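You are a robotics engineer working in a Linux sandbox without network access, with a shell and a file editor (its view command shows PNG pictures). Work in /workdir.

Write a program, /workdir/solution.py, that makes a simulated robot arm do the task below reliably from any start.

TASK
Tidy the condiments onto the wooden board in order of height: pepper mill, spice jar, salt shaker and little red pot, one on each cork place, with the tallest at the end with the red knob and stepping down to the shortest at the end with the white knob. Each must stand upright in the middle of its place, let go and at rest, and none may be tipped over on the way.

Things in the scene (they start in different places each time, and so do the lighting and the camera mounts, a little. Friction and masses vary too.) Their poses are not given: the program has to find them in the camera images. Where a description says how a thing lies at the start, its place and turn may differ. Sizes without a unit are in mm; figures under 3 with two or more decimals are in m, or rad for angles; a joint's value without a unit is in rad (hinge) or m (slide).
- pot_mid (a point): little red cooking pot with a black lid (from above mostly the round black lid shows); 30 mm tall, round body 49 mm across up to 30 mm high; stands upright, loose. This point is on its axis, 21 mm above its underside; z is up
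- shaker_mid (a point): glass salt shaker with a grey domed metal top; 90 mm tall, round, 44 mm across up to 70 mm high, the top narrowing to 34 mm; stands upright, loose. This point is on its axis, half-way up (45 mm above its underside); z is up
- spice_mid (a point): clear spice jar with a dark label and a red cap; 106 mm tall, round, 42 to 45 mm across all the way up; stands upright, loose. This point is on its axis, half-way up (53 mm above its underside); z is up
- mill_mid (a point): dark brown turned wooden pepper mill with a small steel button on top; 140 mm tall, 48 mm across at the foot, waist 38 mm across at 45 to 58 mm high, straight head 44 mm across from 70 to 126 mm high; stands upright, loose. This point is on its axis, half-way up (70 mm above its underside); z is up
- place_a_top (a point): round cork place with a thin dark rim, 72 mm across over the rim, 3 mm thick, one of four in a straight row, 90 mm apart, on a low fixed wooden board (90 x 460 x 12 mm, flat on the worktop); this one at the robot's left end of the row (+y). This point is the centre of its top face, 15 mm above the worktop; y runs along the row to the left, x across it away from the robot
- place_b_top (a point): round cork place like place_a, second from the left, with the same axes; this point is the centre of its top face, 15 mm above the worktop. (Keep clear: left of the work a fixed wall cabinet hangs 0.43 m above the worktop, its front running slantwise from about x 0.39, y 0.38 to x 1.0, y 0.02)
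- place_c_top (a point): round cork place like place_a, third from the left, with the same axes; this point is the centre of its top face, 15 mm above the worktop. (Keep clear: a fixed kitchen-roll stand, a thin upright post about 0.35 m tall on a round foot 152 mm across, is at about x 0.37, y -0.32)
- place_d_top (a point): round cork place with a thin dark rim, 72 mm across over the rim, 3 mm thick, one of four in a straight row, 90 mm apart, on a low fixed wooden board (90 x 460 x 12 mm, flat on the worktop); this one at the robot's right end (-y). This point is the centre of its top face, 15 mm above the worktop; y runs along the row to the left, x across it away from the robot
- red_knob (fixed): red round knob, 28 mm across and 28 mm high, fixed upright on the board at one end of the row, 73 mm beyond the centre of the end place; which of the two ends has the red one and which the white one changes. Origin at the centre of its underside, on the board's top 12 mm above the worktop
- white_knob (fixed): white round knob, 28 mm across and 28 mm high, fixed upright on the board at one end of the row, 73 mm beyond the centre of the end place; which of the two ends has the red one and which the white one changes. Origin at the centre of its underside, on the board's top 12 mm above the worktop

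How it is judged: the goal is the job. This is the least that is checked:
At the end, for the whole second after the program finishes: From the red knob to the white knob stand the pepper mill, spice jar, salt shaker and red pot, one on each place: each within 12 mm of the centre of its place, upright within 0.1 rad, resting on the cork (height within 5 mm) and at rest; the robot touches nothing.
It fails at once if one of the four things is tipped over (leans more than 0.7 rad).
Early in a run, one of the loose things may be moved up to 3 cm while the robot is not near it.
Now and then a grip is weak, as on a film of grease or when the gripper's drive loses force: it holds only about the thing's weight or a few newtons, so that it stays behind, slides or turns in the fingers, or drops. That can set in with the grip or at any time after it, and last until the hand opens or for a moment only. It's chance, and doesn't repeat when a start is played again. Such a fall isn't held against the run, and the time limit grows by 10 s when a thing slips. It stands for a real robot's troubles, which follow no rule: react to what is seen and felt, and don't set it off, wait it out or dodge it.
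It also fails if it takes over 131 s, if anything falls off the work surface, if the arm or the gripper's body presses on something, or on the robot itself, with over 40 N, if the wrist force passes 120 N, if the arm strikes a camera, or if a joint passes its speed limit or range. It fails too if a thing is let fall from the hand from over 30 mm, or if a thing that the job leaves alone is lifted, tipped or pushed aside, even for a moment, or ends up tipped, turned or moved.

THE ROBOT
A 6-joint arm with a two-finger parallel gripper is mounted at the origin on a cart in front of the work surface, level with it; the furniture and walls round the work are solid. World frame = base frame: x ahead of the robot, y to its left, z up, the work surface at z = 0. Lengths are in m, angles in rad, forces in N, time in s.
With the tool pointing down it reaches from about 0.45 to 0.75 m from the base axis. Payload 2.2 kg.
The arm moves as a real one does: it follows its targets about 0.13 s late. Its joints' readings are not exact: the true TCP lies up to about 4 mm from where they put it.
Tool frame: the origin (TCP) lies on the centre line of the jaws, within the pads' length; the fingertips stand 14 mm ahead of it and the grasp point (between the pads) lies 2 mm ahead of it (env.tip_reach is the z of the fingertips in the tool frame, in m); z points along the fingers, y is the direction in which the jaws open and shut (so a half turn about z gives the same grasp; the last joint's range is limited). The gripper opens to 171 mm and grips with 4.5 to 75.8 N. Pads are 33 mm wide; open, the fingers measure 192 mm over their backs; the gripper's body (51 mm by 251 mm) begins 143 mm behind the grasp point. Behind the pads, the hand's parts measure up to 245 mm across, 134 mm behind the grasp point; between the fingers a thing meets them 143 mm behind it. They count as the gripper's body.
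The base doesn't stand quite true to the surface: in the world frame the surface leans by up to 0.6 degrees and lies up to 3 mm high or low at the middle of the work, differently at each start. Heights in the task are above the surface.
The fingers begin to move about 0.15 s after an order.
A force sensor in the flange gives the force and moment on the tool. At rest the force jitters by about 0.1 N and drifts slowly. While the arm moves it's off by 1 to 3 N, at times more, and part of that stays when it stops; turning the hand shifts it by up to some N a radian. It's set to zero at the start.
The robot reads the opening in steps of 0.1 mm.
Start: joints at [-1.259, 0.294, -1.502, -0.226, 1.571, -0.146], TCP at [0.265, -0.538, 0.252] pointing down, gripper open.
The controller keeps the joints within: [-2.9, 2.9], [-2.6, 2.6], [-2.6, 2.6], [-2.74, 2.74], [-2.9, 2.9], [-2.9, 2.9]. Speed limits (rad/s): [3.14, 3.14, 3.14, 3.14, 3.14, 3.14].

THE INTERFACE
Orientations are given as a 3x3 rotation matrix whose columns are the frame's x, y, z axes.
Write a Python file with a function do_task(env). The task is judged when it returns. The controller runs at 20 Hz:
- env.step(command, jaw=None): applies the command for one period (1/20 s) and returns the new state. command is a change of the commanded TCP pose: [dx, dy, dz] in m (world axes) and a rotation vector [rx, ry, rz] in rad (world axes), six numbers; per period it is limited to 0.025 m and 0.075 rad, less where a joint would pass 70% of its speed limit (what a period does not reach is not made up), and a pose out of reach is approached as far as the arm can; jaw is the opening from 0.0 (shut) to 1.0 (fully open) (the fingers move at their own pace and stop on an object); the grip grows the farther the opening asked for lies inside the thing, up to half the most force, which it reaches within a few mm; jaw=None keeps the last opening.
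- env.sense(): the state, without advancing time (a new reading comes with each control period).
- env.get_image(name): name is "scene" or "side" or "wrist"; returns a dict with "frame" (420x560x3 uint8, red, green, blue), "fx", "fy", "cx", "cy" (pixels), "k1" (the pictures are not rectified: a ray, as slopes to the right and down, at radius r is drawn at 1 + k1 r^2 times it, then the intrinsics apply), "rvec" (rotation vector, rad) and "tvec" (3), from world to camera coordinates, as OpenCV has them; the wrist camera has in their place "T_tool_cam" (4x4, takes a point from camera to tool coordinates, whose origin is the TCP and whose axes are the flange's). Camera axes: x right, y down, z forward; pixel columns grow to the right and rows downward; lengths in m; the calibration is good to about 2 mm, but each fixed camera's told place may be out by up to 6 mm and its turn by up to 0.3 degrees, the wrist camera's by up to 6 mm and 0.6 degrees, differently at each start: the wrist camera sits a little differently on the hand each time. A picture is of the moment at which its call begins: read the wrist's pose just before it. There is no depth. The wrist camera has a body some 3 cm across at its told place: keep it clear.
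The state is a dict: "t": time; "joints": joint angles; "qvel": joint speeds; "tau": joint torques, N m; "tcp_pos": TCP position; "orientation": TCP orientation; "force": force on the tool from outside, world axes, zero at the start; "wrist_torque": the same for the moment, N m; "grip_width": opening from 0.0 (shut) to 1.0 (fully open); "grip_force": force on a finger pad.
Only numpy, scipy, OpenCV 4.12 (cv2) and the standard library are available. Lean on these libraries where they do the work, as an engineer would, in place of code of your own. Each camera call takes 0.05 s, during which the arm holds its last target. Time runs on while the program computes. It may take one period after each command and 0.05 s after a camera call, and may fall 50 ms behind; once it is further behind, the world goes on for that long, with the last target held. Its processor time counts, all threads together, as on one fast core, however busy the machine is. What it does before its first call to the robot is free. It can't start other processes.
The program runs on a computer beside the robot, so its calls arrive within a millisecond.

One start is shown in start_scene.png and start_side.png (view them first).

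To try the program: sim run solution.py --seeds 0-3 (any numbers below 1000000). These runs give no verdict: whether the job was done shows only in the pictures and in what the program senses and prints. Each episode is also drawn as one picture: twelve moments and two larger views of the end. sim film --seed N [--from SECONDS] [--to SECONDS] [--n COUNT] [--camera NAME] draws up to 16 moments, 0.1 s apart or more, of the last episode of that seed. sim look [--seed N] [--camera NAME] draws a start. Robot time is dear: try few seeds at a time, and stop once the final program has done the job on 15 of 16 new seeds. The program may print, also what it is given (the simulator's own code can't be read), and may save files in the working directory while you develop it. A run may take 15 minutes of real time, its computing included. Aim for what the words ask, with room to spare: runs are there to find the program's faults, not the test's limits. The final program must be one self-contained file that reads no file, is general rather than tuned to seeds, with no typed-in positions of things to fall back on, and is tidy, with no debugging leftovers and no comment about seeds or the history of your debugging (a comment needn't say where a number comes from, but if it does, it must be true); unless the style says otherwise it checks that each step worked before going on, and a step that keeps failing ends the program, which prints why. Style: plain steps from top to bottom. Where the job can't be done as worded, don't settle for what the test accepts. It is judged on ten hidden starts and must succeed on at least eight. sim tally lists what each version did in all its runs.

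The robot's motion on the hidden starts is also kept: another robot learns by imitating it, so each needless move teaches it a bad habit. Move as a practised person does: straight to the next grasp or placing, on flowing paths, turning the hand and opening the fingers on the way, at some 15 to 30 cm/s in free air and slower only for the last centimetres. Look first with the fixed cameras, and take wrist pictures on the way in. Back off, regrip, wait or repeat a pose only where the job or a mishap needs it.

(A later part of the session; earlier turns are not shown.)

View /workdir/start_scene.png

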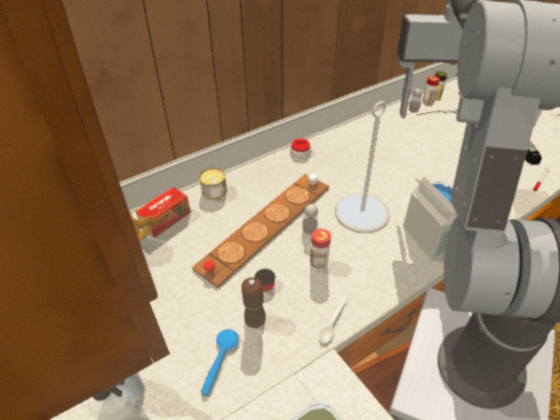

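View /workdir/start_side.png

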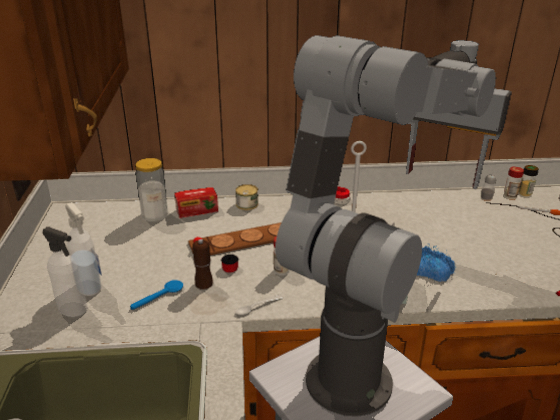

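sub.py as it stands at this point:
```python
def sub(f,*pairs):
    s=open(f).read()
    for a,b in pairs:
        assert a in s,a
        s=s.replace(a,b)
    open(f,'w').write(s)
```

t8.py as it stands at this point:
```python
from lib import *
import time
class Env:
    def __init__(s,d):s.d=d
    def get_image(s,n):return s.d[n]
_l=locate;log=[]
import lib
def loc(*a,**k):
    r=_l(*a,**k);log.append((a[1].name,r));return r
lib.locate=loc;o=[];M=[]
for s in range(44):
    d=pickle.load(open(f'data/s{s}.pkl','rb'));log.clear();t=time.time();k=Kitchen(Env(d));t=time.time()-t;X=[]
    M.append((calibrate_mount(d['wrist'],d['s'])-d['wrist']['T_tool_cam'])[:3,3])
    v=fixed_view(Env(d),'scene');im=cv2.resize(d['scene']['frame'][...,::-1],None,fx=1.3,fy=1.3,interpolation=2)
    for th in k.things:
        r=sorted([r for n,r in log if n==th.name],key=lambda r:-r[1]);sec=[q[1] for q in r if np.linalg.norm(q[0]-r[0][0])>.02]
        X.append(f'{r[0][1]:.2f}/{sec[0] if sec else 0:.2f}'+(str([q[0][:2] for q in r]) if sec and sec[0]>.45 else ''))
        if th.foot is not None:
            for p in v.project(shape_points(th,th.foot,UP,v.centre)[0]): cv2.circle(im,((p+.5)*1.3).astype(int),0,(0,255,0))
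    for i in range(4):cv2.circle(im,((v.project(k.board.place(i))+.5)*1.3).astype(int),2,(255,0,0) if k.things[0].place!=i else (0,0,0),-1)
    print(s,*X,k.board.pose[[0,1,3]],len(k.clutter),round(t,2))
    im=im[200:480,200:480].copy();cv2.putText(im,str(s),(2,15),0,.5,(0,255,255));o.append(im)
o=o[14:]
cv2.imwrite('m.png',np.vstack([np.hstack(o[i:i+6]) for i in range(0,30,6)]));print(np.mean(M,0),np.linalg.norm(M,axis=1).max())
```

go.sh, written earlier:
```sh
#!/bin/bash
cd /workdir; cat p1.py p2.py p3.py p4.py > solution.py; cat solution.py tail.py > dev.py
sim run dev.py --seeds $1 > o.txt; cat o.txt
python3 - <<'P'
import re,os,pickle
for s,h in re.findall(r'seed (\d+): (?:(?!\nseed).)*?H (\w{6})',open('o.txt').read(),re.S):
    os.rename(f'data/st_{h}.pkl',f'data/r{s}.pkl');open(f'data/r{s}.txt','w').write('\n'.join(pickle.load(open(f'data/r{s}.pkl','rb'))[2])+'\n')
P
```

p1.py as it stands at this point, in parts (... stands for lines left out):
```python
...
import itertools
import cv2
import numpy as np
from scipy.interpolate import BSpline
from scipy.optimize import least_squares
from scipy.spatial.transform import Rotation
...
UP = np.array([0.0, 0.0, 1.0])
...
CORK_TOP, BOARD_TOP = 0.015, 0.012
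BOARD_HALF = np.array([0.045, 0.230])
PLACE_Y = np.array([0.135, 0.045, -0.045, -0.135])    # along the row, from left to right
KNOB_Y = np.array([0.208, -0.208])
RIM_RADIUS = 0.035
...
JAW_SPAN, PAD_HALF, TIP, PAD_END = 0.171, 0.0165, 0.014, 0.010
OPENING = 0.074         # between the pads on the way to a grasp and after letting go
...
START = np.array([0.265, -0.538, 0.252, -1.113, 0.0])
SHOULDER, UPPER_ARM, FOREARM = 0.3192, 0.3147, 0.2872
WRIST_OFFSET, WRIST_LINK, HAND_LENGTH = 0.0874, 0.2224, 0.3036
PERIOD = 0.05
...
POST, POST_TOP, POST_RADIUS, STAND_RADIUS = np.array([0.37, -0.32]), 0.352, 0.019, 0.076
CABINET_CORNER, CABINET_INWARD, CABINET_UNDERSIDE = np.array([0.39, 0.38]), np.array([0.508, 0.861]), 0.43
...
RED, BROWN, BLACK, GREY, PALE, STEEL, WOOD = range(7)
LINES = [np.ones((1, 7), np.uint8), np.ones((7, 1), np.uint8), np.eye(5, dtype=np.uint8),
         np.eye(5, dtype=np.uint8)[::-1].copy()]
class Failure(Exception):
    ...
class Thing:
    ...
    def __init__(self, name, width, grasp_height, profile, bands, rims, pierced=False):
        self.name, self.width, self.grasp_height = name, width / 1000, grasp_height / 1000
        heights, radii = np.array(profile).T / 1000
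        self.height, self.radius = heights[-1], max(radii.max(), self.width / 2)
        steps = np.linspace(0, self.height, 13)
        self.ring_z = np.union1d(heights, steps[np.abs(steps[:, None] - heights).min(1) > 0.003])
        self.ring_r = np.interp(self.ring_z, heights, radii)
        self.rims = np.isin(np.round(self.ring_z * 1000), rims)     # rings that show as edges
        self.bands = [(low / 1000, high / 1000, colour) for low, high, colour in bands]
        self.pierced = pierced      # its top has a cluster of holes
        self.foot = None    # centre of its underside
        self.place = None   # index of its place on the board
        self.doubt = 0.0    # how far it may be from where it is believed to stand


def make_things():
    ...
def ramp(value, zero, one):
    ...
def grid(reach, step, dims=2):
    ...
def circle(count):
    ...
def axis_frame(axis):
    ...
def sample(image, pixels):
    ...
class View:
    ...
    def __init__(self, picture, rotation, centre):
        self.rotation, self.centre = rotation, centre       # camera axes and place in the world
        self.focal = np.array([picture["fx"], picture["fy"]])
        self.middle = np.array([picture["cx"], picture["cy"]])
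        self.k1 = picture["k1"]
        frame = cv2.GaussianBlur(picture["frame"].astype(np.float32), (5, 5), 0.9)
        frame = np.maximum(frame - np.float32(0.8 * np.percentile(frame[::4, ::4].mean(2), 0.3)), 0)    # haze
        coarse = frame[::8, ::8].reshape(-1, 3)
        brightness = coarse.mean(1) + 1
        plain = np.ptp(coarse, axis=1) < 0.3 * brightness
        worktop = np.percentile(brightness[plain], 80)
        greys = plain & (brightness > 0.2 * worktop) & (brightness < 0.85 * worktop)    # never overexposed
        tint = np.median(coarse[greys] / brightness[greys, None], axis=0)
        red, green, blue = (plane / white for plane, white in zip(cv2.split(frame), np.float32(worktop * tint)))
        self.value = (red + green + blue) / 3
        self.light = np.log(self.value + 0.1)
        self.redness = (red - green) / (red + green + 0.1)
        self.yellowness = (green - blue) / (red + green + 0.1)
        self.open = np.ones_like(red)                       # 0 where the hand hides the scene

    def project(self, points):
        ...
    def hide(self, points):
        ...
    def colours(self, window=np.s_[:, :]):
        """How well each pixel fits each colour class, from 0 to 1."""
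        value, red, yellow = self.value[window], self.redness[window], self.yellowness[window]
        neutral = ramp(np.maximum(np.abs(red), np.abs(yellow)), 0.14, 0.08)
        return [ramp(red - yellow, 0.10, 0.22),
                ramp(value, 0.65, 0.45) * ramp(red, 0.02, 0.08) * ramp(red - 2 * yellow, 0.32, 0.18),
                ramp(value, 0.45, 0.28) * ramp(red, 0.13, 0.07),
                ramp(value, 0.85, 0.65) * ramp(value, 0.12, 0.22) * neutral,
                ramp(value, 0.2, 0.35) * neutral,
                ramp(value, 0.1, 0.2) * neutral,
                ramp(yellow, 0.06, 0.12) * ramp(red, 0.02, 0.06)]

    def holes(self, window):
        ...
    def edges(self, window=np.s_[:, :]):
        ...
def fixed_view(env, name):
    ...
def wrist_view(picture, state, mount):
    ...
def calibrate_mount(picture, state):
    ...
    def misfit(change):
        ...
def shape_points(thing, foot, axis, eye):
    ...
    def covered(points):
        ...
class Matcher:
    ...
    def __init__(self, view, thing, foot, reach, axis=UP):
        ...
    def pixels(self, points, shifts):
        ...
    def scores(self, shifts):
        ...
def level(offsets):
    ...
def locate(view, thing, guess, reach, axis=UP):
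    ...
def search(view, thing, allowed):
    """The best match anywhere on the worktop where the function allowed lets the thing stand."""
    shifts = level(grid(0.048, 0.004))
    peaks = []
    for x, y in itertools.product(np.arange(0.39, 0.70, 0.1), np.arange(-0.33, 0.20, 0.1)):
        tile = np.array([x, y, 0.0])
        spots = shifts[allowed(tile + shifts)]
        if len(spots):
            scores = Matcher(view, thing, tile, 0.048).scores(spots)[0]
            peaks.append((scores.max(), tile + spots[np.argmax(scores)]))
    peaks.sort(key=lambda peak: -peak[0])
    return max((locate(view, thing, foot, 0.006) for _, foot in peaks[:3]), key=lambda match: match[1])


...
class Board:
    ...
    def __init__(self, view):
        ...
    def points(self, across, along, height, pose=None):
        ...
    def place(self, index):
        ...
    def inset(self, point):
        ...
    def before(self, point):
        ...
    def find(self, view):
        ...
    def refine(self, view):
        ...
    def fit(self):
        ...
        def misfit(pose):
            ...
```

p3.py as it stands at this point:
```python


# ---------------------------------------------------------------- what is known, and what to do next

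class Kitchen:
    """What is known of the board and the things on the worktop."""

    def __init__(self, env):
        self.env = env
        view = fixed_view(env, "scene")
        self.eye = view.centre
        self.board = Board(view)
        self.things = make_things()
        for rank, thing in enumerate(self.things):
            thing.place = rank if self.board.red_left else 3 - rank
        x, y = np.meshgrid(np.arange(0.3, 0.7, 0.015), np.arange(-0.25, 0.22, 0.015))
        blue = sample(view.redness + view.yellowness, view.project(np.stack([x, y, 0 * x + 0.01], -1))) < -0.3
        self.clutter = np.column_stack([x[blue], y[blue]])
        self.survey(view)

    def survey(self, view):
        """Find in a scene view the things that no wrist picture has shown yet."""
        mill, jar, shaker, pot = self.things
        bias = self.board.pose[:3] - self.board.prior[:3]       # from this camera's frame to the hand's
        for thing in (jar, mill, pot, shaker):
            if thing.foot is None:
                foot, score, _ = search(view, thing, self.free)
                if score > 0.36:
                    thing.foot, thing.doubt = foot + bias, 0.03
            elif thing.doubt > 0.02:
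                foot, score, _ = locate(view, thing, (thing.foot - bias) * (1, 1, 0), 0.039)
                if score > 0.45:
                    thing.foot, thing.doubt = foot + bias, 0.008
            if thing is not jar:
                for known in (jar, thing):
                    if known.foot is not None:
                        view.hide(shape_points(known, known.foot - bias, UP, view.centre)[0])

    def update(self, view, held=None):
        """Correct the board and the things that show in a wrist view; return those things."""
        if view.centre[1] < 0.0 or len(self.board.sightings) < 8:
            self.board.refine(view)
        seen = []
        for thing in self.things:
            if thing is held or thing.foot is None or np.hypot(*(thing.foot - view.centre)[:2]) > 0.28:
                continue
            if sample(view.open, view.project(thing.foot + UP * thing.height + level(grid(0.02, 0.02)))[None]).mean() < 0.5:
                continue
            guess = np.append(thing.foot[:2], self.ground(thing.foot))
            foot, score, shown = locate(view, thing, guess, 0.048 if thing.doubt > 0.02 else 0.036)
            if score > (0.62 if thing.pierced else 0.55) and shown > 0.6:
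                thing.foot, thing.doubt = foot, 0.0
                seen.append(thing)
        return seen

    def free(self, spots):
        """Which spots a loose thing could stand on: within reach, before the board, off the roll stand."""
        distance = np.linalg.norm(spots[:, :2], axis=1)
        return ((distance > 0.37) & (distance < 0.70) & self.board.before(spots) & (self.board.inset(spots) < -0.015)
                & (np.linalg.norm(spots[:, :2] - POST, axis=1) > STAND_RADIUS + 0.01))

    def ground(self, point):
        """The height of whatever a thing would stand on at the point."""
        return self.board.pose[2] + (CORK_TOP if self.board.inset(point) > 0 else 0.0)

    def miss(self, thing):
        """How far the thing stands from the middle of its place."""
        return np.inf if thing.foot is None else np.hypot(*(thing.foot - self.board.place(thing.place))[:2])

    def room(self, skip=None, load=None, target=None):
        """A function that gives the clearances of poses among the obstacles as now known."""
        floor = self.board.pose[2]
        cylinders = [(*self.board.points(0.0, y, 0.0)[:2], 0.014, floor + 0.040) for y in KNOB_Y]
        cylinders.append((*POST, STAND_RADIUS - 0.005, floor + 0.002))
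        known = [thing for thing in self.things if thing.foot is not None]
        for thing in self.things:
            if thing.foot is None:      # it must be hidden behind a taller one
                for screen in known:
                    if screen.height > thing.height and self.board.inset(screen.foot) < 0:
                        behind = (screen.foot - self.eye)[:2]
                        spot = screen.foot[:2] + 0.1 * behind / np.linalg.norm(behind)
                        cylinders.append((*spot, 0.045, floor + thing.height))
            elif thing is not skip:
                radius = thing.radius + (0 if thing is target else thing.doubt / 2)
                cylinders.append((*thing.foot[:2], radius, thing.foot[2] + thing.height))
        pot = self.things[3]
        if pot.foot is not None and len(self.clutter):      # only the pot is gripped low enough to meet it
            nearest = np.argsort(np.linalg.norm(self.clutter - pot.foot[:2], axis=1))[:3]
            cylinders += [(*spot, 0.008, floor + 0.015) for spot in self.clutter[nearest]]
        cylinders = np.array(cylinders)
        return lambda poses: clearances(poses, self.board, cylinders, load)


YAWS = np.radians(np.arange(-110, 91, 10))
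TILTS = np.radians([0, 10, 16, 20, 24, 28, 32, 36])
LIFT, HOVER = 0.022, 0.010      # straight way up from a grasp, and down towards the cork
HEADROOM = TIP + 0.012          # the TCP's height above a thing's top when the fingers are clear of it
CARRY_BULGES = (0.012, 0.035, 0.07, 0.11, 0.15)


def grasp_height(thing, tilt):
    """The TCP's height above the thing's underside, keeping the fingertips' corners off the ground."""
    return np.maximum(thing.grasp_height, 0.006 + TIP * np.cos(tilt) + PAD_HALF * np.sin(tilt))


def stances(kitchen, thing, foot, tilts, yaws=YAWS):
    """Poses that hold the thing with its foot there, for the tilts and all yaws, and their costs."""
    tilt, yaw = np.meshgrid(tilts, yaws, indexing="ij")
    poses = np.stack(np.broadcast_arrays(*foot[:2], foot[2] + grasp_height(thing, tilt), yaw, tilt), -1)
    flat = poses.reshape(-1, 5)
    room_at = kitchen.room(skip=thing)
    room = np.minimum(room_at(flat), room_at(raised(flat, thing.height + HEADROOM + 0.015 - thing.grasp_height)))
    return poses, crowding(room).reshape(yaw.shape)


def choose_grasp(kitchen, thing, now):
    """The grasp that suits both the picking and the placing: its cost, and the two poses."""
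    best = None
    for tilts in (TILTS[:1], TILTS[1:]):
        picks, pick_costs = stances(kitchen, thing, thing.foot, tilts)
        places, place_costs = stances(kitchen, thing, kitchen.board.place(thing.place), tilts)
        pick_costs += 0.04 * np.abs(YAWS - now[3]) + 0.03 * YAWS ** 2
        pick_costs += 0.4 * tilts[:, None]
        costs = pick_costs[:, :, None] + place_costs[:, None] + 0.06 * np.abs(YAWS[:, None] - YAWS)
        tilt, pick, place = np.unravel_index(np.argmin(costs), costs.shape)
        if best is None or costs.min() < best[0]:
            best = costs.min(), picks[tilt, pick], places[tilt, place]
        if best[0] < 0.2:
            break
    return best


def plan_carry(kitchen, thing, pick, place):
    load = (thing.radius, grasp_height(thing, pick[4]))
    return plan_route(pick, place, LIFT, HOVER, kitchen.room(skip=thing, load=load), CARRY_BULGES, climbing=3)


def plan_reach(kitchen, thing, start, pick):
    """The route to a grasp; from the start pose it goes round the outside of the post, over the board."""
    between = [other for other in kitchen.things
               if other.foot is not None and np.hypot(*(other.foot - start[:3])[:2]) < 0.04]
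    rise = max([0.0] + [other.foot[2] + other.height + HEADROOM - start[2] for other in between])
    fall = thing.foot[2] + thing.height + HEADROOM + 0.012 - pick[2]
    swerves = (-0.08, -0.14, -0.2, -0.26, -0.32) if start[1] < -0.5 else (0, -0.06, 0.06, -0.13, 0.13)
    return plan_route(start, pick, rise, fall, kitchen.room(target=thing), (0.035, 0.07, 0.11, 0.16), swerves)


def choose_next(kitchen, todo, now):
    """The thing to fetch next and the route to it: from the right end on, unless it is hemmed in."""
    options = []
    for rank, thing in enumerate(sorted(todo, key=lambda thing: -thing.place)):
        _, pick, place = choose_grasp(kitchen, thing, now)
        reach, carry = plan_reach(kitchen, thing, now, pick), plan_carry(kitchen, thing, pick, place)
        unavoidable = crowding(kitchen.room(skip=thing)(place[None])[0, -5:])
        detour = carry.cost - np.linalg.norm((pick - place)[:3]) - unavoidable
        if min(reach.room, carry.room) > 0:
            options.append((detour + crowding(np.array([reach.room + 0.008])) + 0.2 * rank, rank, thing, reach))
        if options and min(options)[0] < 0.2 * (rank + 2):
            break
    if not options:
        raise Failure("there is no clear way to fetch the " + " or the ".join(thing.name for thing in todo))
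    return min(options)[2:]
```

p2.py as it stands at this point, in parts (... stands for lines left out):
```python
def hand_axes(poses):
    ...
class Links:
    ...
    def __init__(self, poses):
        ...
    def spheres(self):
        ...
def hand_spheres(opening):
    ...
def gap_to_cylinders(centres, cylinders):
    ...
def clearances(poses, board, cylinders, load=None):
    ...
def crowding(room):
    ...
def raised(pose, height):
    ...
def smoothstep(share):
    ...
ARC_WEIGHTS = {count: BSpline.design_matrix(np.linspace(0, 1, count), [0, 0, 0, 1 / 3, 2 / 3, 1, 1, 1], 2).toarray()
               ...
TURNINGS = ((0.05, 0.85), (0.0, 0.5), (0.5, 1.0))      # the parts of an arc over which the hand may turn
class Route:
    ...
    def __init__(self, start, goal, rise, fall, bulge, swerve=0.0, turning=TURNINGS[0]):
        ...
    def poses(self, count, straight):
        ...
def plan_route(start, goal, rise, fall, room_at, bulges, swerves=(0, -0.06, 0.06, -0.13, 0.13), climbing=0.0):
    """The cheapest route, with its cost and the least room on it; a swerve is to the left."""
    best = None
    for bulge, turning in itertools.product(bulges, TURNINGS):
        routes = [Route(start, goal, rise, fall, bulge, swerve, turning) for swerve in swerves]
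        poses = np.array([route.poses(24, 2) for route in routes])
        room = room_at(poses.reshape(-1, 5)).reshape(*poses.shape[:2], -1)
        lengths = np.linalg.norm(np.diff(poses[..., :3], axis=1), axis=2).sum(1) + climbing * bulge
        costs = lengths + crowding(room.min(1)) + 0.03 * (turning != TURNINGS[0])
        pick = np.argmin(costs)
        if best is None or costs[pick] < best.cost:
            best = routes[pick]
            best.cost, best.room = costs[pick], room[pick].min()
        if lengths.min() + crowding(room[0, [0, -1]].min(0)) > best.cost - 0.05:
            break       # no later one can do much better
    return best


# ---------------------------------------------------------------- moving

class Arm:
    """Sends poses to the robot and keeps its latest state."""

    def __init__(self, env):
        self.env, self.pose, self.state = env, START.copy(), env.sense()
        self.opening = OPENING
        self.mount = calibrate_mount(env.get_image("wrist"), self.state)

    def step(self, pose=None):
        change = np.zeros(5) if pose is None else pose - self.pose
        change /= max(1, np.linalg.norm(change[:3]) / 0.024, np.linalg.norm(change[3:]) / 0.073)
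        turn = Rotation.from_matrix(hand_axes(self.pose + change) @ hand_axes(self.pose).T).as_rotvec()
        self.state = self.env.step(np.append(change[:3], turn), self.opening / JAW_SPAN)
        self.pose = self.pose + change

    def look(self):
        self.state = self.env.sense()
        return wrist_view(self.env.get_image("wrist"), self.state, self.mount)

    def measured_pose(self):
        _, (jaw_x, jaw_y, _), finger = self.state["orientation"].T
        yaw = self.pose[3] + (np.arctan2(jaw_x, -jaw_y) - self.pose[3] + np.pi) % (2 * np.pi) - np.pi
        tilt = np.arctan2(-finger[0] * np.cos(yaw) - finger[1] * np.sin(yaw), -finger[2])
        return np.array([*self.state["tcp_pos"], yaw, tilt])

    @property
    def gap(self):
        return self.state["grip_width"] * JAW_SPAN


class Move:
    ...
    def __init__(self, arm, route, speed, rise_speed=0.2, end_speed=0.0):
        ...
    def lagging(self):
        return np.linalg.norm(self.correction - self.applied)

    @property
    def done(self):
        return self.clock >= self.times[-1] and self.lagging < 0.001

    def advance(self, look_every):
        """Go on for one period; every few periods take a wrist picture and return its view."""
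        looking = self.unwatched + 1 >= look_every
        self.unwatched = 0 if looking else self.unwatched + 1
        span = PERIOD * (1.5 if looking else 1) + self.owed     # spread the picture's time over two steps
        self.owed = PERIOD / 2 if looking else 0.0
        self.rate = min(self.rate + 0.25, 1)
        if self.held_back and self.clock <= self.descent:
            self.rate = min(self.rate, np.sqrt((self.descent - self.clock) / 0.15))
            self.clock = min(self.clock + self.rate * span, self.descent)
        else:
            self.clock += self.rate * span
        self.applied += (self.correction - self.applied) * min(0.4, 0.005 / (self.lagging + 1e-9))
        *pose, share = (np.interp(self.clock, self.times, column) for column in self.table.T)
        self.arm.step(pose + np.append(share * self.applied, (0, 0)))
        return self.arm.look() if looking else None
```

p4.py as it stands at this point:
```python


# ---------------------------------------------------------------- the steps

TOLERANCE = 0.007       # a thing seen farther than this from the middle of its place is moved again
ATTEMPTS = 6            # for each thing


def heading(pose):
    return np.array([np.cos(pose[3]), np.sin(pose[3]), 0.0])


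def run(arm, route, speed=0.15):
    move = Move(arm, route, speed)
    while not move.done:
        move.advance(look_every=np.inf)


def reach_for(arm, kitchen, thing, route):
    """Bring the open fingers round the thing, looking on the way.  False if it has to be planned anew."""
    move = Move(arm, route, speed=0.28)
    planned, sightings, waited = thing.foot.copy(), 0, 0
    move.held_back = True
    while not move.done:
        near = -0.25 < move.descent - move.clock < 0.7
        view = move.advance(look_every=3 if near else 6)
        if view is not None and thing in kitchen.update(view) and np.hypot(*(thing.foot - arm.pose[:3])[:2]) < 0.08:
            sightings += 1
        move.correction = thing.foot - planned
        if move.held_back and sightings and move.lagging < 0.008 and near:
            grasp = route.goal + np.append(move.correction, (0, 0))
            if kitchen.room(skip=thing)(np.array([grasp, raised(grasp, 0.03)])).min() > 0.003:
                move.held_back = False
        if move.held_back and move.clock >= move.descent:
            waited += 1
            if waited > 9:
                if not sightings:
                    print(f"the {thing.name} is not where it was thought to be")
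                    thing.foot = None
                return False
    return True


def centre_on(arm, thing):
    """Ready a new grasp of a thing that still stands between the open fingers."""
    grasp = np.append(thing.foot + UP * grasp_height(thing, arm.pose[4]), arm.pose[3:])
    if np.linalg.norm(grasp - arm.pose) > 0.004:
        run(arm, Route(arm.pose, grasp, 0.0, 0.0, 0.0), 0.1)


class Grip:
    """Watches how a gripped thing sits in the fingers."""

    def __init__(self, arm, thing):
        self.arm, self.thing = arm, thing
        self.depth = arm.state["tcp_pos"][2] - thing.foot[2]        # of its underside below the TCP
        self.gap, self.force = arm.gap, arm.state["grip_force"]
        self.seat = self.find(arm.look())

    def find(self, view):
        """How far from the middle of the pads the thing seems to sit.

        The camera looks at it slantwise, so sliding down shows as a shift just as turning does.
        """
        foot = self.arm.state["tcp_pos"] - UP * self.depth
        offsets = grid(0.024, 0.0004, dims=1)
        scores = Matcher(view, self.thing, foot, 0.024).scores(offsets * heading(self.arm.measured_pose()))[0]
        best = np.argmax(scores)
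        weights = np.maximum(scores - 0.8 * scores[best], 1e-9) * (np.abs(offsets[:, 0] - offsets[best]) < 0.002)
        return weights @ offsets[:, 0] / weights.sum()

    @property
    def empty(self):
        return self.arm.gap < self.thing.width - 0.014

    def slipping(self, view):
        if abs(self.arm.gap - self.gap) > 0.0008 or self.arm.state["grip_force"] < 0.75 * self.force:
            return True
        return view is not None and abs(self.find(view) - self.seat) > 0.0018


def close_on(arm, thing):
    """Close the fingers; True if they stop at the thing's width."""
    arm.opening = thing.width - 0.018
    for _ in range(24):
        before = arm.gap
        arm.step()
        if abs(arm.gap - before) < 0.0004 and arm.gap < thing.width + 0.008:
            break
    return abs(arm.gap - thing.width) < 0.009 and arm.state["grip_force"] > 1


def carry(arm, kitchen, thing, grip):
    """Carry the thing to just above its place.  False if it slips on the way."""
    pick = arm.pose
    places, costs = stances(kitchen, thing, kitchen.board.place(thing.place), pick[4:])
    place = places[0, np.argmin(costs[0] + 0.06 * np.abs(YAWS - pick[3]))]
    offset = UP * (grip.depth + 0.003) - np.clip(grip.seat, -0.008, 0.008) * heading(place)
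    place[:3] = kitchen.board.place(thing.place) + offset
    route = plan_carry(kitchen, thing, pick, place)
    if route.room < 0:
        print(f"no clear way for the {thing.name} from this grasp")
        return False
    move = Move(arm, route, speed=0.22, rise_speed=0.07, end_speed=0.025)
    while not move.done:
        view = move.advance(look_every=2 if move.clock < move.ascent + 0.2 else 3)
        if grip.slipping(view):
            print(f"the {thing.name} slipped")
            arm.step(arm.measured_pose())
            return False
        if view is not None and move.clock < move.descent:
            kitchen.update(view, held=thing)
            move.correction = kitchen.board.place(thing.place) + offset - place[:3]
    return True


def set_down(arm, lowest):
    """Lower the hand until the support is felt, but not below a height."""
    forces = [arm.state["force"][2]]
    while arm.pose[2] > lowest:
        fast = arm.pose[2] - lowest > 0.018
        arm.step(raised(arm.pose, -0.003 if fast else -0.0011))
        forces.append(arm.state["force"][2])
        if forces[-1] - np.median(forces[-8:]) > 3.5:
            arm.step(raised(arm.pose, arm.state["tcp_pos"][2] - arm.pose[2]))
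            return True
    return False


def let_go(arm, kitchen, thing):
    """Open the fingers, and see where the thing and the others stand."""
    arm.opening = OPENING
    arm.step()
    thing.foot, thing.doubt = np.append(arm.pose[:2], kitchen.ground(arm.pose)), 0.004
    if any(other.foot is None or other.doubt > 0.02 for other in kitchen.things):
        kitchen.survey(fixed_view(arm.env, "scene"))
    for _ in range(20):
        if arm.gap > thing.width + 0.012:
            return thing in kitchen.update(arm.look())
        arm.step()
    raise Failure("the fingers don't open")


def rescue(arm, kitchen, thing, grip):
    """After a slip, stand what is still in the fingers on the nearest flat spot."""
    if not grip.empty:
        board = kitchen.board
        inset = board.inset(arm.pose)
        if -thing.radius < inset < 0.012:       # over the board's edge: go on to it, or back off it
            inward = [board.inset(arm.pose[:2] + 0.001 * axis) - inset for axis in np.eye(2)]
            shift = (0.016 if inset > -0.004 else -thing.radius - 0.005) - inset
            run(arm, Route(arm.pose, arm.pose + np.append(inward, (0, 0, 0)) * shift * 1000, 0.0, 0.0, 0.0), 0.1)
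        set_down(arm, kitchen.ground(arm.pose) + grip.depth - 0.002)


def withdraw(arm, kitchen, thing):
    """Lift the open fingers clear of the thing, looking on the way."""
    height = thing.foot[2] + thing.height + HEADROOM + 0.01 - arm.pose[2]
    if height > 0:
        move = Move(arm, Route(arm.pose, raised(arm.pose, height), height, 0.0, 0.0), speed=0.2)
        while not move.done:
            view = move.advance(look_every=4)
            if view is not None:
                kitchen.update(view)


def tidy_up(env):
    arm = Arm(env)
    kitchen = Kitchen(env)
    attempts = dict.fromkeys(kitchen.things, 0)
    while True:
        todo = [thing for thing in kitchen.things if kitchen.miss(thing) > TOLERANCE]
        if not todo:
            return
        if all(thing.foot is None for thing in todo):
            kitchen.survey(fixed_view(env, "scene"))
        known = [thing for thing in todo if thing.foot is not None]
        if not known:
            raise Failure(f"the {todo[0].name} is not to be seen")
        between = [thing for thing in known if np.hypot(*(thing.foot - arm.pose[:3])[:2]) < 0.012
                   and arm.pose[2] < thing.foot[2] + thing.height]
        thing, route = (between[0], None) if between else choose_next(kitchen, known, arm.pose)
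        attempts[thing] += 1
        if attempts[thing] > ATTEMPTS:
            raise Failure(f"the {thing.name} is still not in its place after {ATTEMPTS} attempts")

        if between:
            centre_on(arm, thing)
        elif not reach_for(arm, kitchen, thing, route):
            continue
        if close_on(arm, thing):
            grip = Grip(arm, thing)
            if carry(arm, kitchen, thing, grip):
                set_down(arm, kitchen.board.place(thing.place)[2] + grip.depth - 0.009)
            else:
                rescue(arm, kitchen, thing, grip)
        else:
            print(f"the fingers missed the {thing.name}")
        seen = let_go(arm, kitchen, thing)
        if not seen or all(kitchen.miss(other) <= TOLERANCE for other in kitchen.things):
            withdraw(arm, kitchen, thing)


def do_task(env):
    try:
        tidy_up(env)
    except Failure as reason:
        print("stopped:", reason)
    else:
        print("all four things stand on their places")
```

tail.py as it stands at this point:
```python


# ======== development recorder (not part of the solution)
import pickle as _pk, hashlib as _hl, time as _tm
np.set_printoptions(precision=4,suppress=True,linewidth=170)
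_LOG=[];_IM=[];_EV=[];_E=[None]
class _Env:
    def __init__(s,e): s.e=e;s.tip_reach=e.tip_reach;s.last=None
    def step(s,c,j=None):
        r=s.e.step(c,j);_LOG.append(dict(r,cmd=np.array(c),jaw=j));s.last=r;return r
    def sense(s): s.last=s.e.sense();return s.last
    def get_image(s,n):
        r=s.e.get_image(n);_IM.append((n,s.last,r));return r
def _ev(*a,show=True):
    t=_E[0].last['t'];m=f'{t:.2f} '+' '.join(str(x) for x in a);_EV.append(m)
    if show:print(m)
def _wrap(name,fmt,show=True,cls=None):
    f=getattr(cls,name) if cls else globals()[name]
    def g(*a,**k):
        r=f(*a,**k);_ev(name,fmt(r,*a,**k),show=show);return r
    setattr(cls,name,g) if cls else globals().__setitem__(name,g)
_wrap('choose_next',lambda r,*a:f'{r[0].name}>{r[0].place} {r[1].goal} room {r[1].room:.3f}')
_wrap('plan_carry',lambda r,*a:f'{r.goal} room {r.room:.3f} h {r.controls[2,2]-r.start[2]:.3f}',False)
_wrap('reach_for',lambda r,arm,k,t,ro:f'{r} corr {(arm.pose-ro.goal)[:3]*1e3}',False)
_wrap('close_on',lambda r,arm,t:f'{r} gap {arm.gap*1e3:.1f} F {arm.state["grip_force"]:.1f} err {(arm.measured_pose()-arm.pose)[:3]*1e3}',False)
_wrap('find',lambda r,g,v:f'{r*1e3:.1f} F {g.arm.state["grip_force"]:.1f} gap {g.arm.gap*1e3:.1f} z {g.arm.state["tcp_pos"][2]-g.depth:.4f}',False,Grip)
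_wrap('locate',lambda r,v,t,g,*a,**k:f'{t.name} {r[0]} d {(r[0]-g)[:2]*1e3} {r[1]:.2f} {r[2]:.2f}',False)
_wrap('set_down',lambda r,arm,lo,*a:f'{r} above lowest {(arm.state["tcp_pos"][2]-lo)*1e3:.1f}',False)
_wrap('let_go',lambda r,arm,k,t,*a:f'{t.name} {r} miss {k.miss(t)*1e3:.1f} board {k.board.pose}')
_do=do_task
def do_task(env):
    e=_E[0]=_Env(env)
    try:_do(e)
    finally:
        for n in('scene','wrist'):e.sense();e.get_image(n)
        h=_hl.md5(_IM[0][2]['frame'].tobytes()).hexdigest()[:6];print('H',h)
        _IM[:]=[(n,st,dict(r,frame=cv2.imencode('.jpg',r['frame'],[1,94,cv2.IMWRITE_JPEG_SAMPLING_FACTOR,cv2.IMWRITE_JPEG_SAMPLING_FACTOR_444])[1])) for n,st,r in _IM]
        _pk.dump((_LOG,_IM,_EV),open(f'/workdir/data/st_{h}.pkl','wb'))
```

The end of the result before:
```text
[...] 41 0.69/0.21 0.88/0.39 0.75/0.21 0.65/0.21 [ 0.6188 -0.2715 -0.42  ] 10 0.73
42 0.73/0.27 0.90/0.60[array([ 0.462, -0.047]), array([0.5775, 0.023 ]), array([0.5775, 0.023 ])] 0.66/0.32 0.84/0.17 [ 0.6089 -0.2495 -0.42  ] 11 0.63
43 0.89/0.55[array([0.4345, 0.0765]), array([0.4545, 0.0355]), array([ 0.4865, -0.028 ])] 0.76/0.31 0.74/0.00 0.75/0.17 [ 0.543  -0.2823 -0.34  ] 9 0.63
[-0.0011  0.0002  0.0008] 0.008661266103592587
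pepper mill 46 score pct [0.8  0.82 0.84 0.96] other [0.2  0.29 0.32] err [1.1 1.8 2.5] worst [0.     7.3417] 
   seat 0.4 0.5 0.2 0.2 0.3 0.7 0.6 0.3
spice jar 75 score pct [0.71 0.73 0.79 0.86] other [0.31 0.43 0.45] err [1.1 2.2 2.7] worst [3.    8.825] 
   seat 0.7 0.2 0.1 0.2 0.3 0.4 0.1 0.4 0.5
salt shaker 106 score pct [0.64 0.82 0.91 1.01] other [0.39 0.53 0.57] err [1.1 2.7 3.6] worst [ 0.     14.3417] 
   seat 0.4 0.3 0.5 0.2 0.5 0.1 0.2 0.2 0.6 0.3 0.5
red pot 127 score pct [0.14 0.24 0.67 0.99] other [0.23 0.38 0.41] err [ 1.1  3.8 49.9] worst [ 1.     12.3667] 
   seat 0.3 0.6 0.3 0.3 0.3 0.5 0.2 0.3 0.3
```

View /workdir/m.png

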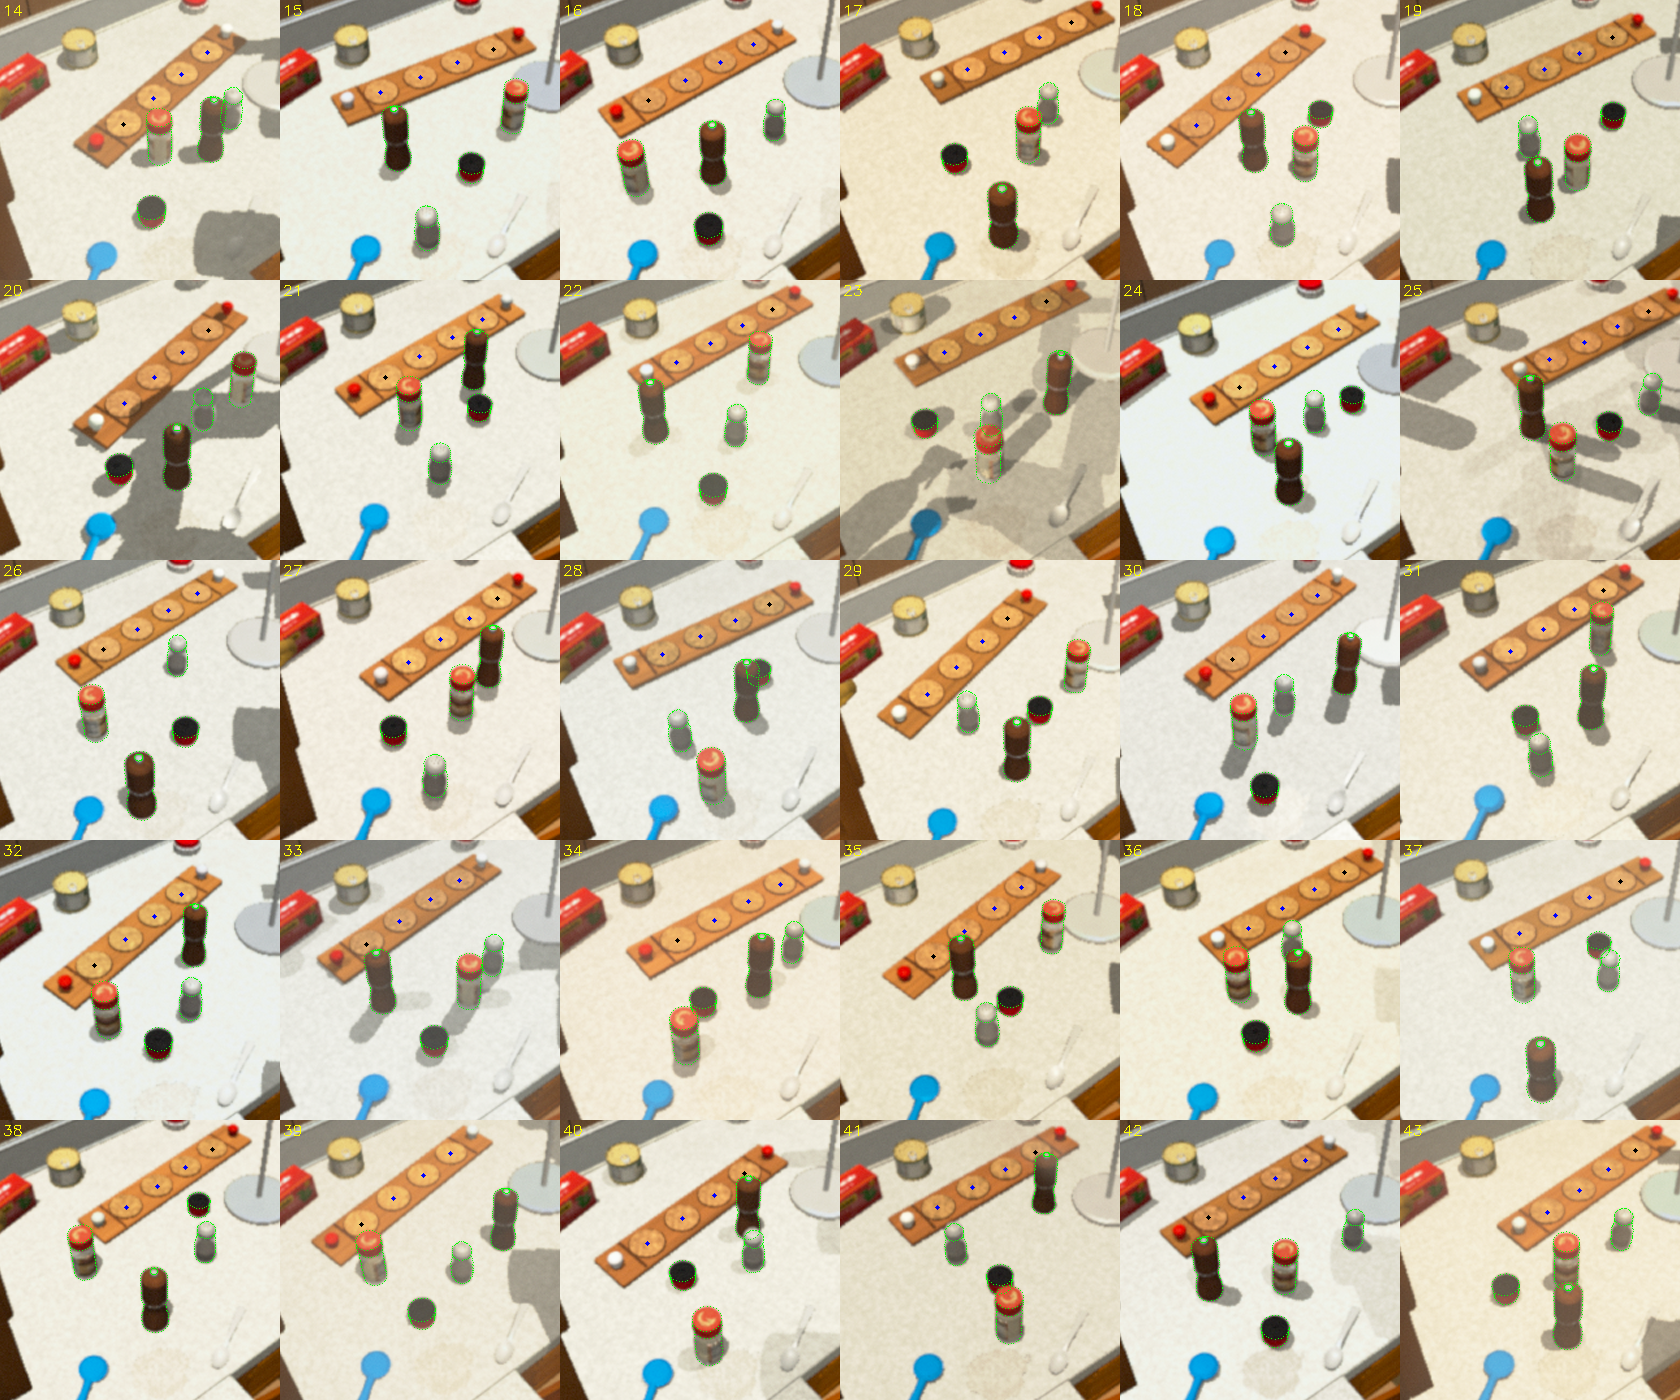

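```bash
cd /workdir; export OMP_NUM_THREADS=1; python3 - <<'E'
from sub import sub
sub('p1.py',("ramp(red - yellow, 0.10, 0.22)","ramp(red - yellow, 0.16, 0.28)"),("0.8 * np.percentile","0.6 * np.percentile"),
("ramp(red - 2 * yellow, 0.32, 0.18)","ramp(red - 2 * yellow, 0.36, 0.22)"),
("""    return max((locate(view, thing, foot, 0.006)""","""    return max((locate(view, thing, foot, 0.006)"""))
s=open('p3.py').read()
a=s.index("    def survey(");b=s.index("    def free(")
s=s[:a]+'''    def survey(self, view):
        """Find in a scene view the things that are lost, or that no wrist picture has confirmed."""
        mill, jar, shaker, pot = self.things
        bias = self.board.pose[:3] - self.board.prior[:3]       # from this camera's frame to the hand's
        for thing, least_score in ((jar, 0.5), (mill, 0.42), (pot, 0.3), (shaker, 0.44)):
            if thing.foot is None:
                foot, score, _ = search(view, thing, self.free)
                if score > least_score:
                    thing.foot, thing.doubt = foot + bias, UNCONFIRMED
            elif thing.doubt >= UNCONFIRMED:
                foot, score, _ = locate(view, thing, (thing.foot - bias) * (1, 1, 0), 0.039)
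                if score > 0.55:
                    thing.foot, thing.doubt = foot + bias, 0.012
            for known in (jar, thing):      # these two can hide each other, so both are sought unmasked
                if thing is not jar and known.foot is not None:
                    view.hide(shape_points(known, known.foot - bias, UP, view.centre)[0])

    def update(self, view, held=None):
        """Correct the board and the things that show in a wrist view; return those things."""
        self.board.refine(view)
        seen = []
        for thing in self.things:
            if thing is held or thing.foot is None:
                continue
            distance = np.hypot(*(thing.foot - view.centre)[:2])
            top = view.project(thing.foot + UP * thing.height + level(grid(0.02, 0.02)))
            if distance > (0.15 if self.board.inset(thing.foot) > 0 else 0.28) or sample(view.open, top[None]).mean() < 0.5:
                continue
            guess = np.append(thing.foot[:2], self.ground(thing.foot))
            foot, score, shown = locate(view, thing, guess, 0.048 if thing.doubt >= UNCONFIRMED else 0.036)
            if score > thing.sure_score and shown > 0.6:
                thing.foot, thing.doubt = foot, 0.0 if distance < 0.15 else 0.012
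                seen.append(thing)
        return seen

'''+s[b:]
s=s.replace("class Kitchen:","UNCONFIRMED = 0.03      # the doubt about a thing that may have been moved since it was seen\n\n\nclass Kitchen:")
s=s.replace("""                    if screen.height > thing.height and self.board.inset(screen.foot) < 0:
                        behind = (screen.foot - self.eye)[:2]
                        spot = screen.foot[:2] + 0.1 * behind / np.linalg.norm(behind)
                        cylinders.append((*spot, 0.045, floor + thing.height))
""","""                    behind = (screen.foot - self.eye)[:2]
                    spot = screen.foot[:2] + 0.1 * behind / np.linalg.norm(behind)
                    if (screen.height > thing.height and self.board.before(spot) and self.board.inset(spot) < -0.04
                            and min(np.linalg.norm(other.foot[:2] - spot) for other in known) > 0.075):
                        cylinders.append((*spot, 0.035, floor + thing.height))
""").replace("# it must be hidden behind a taller one","# it may be hidden behind a taller one")
open('p3.py','w').write(s)
sub('p1.py',("        self.foot = None ","        self.sure_score = 0.62 if pierced else 0.55     # of a match in a wrist view\n        self.foot = None "))
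sub('p2.py',("""    def advance(self""",'''    def ahead(self):
        """Some of the poses still to come."""
        table = self.table[np.searchsorted(self.times, min(self.clock, self.times[-1])):][::-1][::8]
        return table[:, :5] + table[:, 5:] * np.append(self.correction, (0, 0))

    def advance(self'''))
s=open('p4.py').read()
a=s.index("def carry(");b=s.index("def set_down(")
s=s[:a]+'''def carry(arm, kitchen, thing, grip):
    """Carry the thing to just above its place.  False if it slips or there is no way."""
    places, costs = stances(kitchen, thing, kitchen.board.place(thing.place), arm.pose[4:])
    place = places[0, np.argmin(costs[0] + 0.06 * np.abs(YAWS - arm.pose[3]))]
    offset = UP * (grip.depth + 0.003) - np.clip(grip.seat, -0.008, 0.008) * heading(place)
    for _ in range(3):
        place[:3] = kitchen.board.place(thing.place) + offset
        route = plan_carry(kitchen, thing, arm.pose, place)
        if route.room < 0:
            break
        move = Move(arm, route, speed=0.22, rise_speed=0.07, end_speed=0.025)
        while not move.done:
            view = move.advance(look_every=2 if move.clock < move.ascent + 0.2 else 3)
            if grip.slipping(view):
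                print(f"the {thing.name} slipped")
                arm.brake()
                return False
            if view is not None and move.clock < move.descent:
                seen = kitchen.update(view, held=thing)
                move.correction = kitchen.board.place(thing.place) + offset - place[:3]
                if seen and kitchen.room(skip=thing, load=(thing.radius, grip.depth))(move.ahead()).min() < -0.001:
                    arm.brake()     # something stands in the way after all
                    break
        else:
            return True
    print(f"there is no clear way for the {thing.name} from this grasp")
    return False


'''+s[b:]
s=s.replace("other.doubt > 0.02","other.doubt >= UNCONFIRMED")
s=s.replace('''def tidy_up(env):''','''def look_for(arm, kitchen, thing):
    """Search for a lost thing from above, at a few lookouts over the working area."""
    for lookout in LOOKOUTS:
        rise = max(0.0, 0.19 - arm.pose[2])
        route = plan_route(arm.pose, lookout, rise, 0.0, kitchen.room(), (0.02, 0.06))
        if route.room > 0.003:
            run(arm, route, 0.25)
            foot, score, _ = search(arm.look(), thing, kitchen.free)
            if score > thing.sure_score:
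                thing.foot, thing.doubt = foot, 0.012
                return
    raise Failure(f"the {thing.name} is not to be seen standing anywhere")


def tidy_up(env):''')
s=s.replace('''        if all(thing.foot is None for thing in todo):
            kitchen.survey(fixed_view(env, "scene"))
        known = [thing for thing in todo if thing.foot is not None]
        if not known:
            raise Failure(f"the {todo[0].name} is not to be seen")
''','''        if all(thing.foot is None for thing in todo):
            look_for(arm, kitchen, todo[0])
        known = [thing for thing in todo if thing.foot is not None]
''')
s=s.replace("ATTEMPTS = 6            # for each thing\n","ATTEMPTS = 6            # for each thing\nLOOKOUTS = np.array([(0.48, -0.12, 0.24, 0.3, 0.0), (0.42, -0.02, 0.24, 0.0, 0.0), (0.46, 0.04, 0.20, -0.4, 0.0)])\n")
open('p4.py','w').write(s)
sub('p2.py',("""    @property
    def gap(self):""",'''    def brake(self):
        """Stop where the hand is now, rather than where it was last told to go."""
        here = self.measured_pose()
        while np.abs(here - self.pose).max() > 1e-6:
            self.step(here)

    @property
    def gap(self):'''))
sub('tail.py',("    def step(s,c,j=None):\n","""    def step(s,c,j=None):
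        if _FAKE:
            if j>.4: s.n=0
            elif s.last['grip_force']>30 or getattr(s,'n',0)>0:
                s.n+=1
                if s.n==1: s.g=s.last['grip_width'];s.k=getattr(s,'k',0)+1;s.when=np.random.default_rng().integers(8,30)
                if s.k%2 and s.n>=s.when:
                    if s.n==s.when:_ev('FAKE')
                    j=s.g+_FAKE/171
"""),("_LOG=[];","_FAKE=0\n_LOG=[];"))
sub('go.sh',("sim run dev.py","[ -n \"$2\" ] && sed -i \"s/^_FAKE=0/_FAKE=$2/\" dev.py\nsim run dev.py"))
E
python3 t8.py | awk '{print $1,$2,$3,$4,$5}' | cut -c1-60 | paste - - ; python3 bench.py 0 1 2 3 4 5 6 7 | grep score; ./go.sh 3,20,28 0.6
```

```text
0 0.71/0.20 0.76/0.31 0.79/0.22 0.81/0.16	1 0.90/0.26 0.69/0.20 0.71/0.27 0.57/0.16
2 0.72/0.14 0.76/0.41 0.70/0.26 0.73/0.22	3 0.75/0.30 0.83/0.35 0.77/0.18 0.87/0.19
4 0.76/0.27 0.71/0.28 0.74/0.15 0.84/0.19	5 0.72/0.34 0.87/0.37 0.76/0.23 0.78/0.00
6 0.77/0.31 0.80/0.00 0.77/0.18 0.87/0.17	7 0.73/0.29 0.78/0.27 0.78/0.00 0.78/0.21
8 0.73/0.00 0.75/0.26 0.71/0.33 0.77/0.18	9 0.75/0.31 0.86/0.40 0.74/0.28 0.74/0.17
10 0.74/0.29 0.77/0.34 0.65/0.26 0.75/0.17	11 0.57/0.20 0.64/0.39 0.66/0.24 0.76/0.16
12 0.99/0.20 0.64/0.35 0.72/0.37 0.83/0.22	13 0.79/0.30 0.86/0.38 0.77/0.21 0.78/0.26
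14 0.71/0.00 0.59/0.24 0.47/0.41 0.75/0.20	15 0.84/0.29 0.78/0.39 0.80/0.22 0.78/0.20
16 0.85/0.29 0.87/0.39 0.77/0.50[array([ 0.4105,	17 0.95/0.40 0.80/0.40 0.63/0.24 0.78/0.16
18 0.74/0.26 0.74/0.26 0.79/0.27 0.65/0.22	19 0.95/0.33 0.81/0.38 0.73/0.34 0.71/0.00
20 0.92/0.00 0.63/0.34 0.46/0.39 0.83/0.15	21 0.77/0.15 0.75/0.37 0.75/0.67[array([0.452 ,
22 0.66/0.15 0.60/0.24 0.76/0.21 0.42/0.18	23 0.70/0.23 0.60/0.33 0.48/0.36 0.81/0.18
24 0.89/0.00 0.73/0.35 0.72/0.31 0.74/0.20	25 0.78/0.29 0.76/0.36 0.55/0.33 0.76/0.17
26 0.95/0.00 0.78/0.38 0.71/0.18 0.77/0.22	27 0.79/0.30 0.78/0.41 0.74/0.68[array([0.434 ,
28 0.71/0.28 0.83/0.00 0.76/0.29 0.36/0.17	29 0.89/0.00 0.76/0.43 0.73/0.31 0.78/0.18
30 0.74/0.28 0.81/0.37 0.69/0.47[array([ 0.4895,	31 0.67/0.00 0.59/0.15 0.73/0.32 0.46/0.18
32 0.80/0.18 0.80/0.39 0.77/0.00 0.90/0.23	33 0.75/0.22 0.67/0.23 0.69/0.28 0.78/0.18
34 0.77/0.30 0.69/0.15 0.67/0.25 0.63/0.22	35 0.78/0.25 0.74/0.44 0.78/0.28 0.79/0.18
36 0.88/0.36 0.79/0.38 0.53/0.20 0.86/0.26	37 0.83/0.36 0.64/0.16 0.63/0.23 0.39/0.19
38 0.83/0.27 0.76/0.29 0.78/0.27 0.67/0.18	39 0.68/0.15 0.64/0.18 0.74/0.34 0.60/0.20
40 0.56/0.28 0.85/0.00 0.53/0.29 0.81/0.20	41 0.72/0.19 0.83/0.35 0.75/0.21 0.69/0.20
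42 0.83/0.28 0.83/0.37 0.65/0.32 0.87/0.17	43 0.89/0.53[array([0.4345, 0.0765]), array([0.4545, 0.0355]
[-0.0011 0.0002 0.0008] 0.008654682561964675 	
pepper mill 46 score pct [0.81 0.82 0.9  0.97] other [0.2  0.32 0.32] err [1.1 1.8 2.2] worst [0.     7.3417] 
spice jar 75 score pct [0.7  0.73 0.79 0.85] other [0.3  0.43 0.43] err [1.1 2.2 2.8] worst [3.    8.825] 
salt shaker 106 score pct [0.63 0.85 0.91 1.01] other [0.4  0.52 0.58] err [1.1 2.7 3.6] worst [ 0.     14.3417] 
red pot 127 score pct [0.14 0.29 0.7  1.02] other [0.23 0.39 0.42] err [ 1.1  3.7 49.9] worst [ 1.     12.3667] 
seed 3: ran (35.15 s, 0.2 s of it while the program computed)
  peaks (forces smoothed over 0.04 s; joint_speed as a share of its limit): {'wrist_N': 16.55, 'joint_speed': 0.4}
  printed:
    0.00 choose_next salt shaker>2 [ 0.578   0.0515  0.047  -0.6981  0.    ] room 0.017
    6.05 FAKE
    the salt shaker slipped
    7.70 let_go salt shaker True miss 19.4 board [ 0.5819 -0.2095 -0.0009 -0.3346]
    10.05 let_go salt shaker True miss 1.6 board [ 0.5819 -0.2097 -0.0012 -0.3339]
    10.05 choose_next spice jar>1 [ 0.4655 -0.0955  0.0593 -0.6981  0.    ] room 0.016
    13.80 FAKE
    the spice jar slipped
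    15.35 let_go spice jar True miss 6.6 board [ 0.5815 -0.2097 -0.0015 -0.3358]
    15.35 choose_next pepper mill>0 [ 0.377  -0.178   0.0787 -0.6981  0.    ] room 0.012
    21.05 let_go pepper mill False miss 0.1 board [ 0.5815 -0.2093 -0.0018 -0.3387]
    21.90 choose_next red pot>3 [ 0.4605  0.068   0.0211 -0.6981  0.    ] room 0.014
    25.15 FAKE
    the red pot slipped
    28.35 let_go red pot True miss 374.2 board [ 0.5818 -0.2088 -0.0023 -0.3347]
    33.15 let_go red pot True miss 0.7 board [ 0.582  -0.2085 -0.0026 -0.3359]
    all four things stand on their places
    H f61d46
seed 20: ran (32.62 s, 0.27 s of it while the program computed)
  peaks (forces smoothed over 0.04 s; joint_speed as a share of its limit): {'wrist_N': 15.99, 'joint_speed': 0.42}
  printed:
    0.00 choose_next pepper mill>3 [ 0.4355  0.0265  0.08   -0.6981  0.    ] room 0.014
    4.94 FAKE
    the pepper mill slipped
    6.69 let_go pepper mill False miss 353.1 board [ 0.5656 -0.1956  0.0023 -0.224 ]
    7.54 choose_next pepper mill>3 [ 0.4564  0.0183  0.0822 -0.6981  0.    ] room 0.014
    12.49 let_go pepper mill True miss 1.1 board [ 0.5663 -0.197   0.0019 -0.2253]
    12.49 choose_next spice jar>2 [ 0.3865 -0.1895  0.0622 -0.8727  0.    ] room 0.014
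    16.84 FAKE
    the spice jar slipped
    18.39 let_go spice jar True miss 13.9 board [ 0.5663 -0.1974  0.0017 -0.2265]
    20.49 let_go spice jar True miss 0.8 board [ 0.5665 -0.1973  0.0016 -0.2249]
    20.49 choose_next salt shaker>1 [ 0.4415 -0.093   0.0491 -0.6981  0.    ] room 0.015
    24.94 FAKE
    25.44 let_go salt shaker True miss 1.2 board [ 0.5663 -0.1977  0.0013 -0.2239]
    25.44 choose_next red pot>0 [ 0.527   0.071   0.0234 -0.6981  0.    ] room 0.014
    30.59 let_go red pot True miss 0.1 board [ 0.5666 -0.197   0.0009 -0.2264]
    all four things stand on their places
    H e1048f
seed 28: ran (36.48 s, 0.23 s of it while the program computed)
  peaks (forces smoothed over 0.04 s; joint_speed as a share of its limit): {'wrist_N': 12.95, 'joint_speed': 0.38}
  printed:
    0.00 choose_next pepper mill>3 [ 0.458  -0.0675  0.08   -0.6981  0.    ] room 0.014
    5.02 FAKE
    the pepper mill slipped
    6.97 let_go pepper mill False miss 203.8 board [ 0.6035 -0.2455  0.0025 -0.5641]
    7.82 choose_next pepper mill>3 [ 0.5724 -0.1621  0.0825 -0.6981  0.    ] room 0.014
    11.97 let_go pepper mill False miss 0.1 board [ 0.6028 -0.2457  0.0026 -0.5632]
    12.82 choose_next spice jar>2 [ 0.4345  0.0995  0.0624 -0.5236  0.    ] room 0.016
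    17.67 FAKE
    the spice jar slipped
    19.82 let_go spice jar True miss 190.3 board [ 0.6032 -0.2459  0.0025 -0.5637]
    22.87 let_go spice jar True miss 1.2 board [ 0.6031 -0.2458  0.0025 -0.5626]
    22.87 choose_next salt shaker>1 [ 0.54    0.043   0.0495 -0.5236  0.    ] room 0.015
    28.07 FAKE
    28.97 let_go salt shaker True miss 0.8 board [ 0.6034 -0.2459  0.0024 -0.5634]
    28.97 choose_next red pot>0 [ 0.472  -0.16    0.0244  0.1745  0.    ] room 0.014
    34.42 let_go red pot True miss 0.5 board [ 0.603  -0.2471  0.0024 -0.5671]
    all four things stand on their places
    H 7b4691
seed 3 drawn, picture: /workdir/pics/film_61_3.png
seed 20 drawn, picture: /workdir/pics/film_61_20.png
seed 28 drawn, picture: /workdir/pics/film_61_28.png
3 run
```

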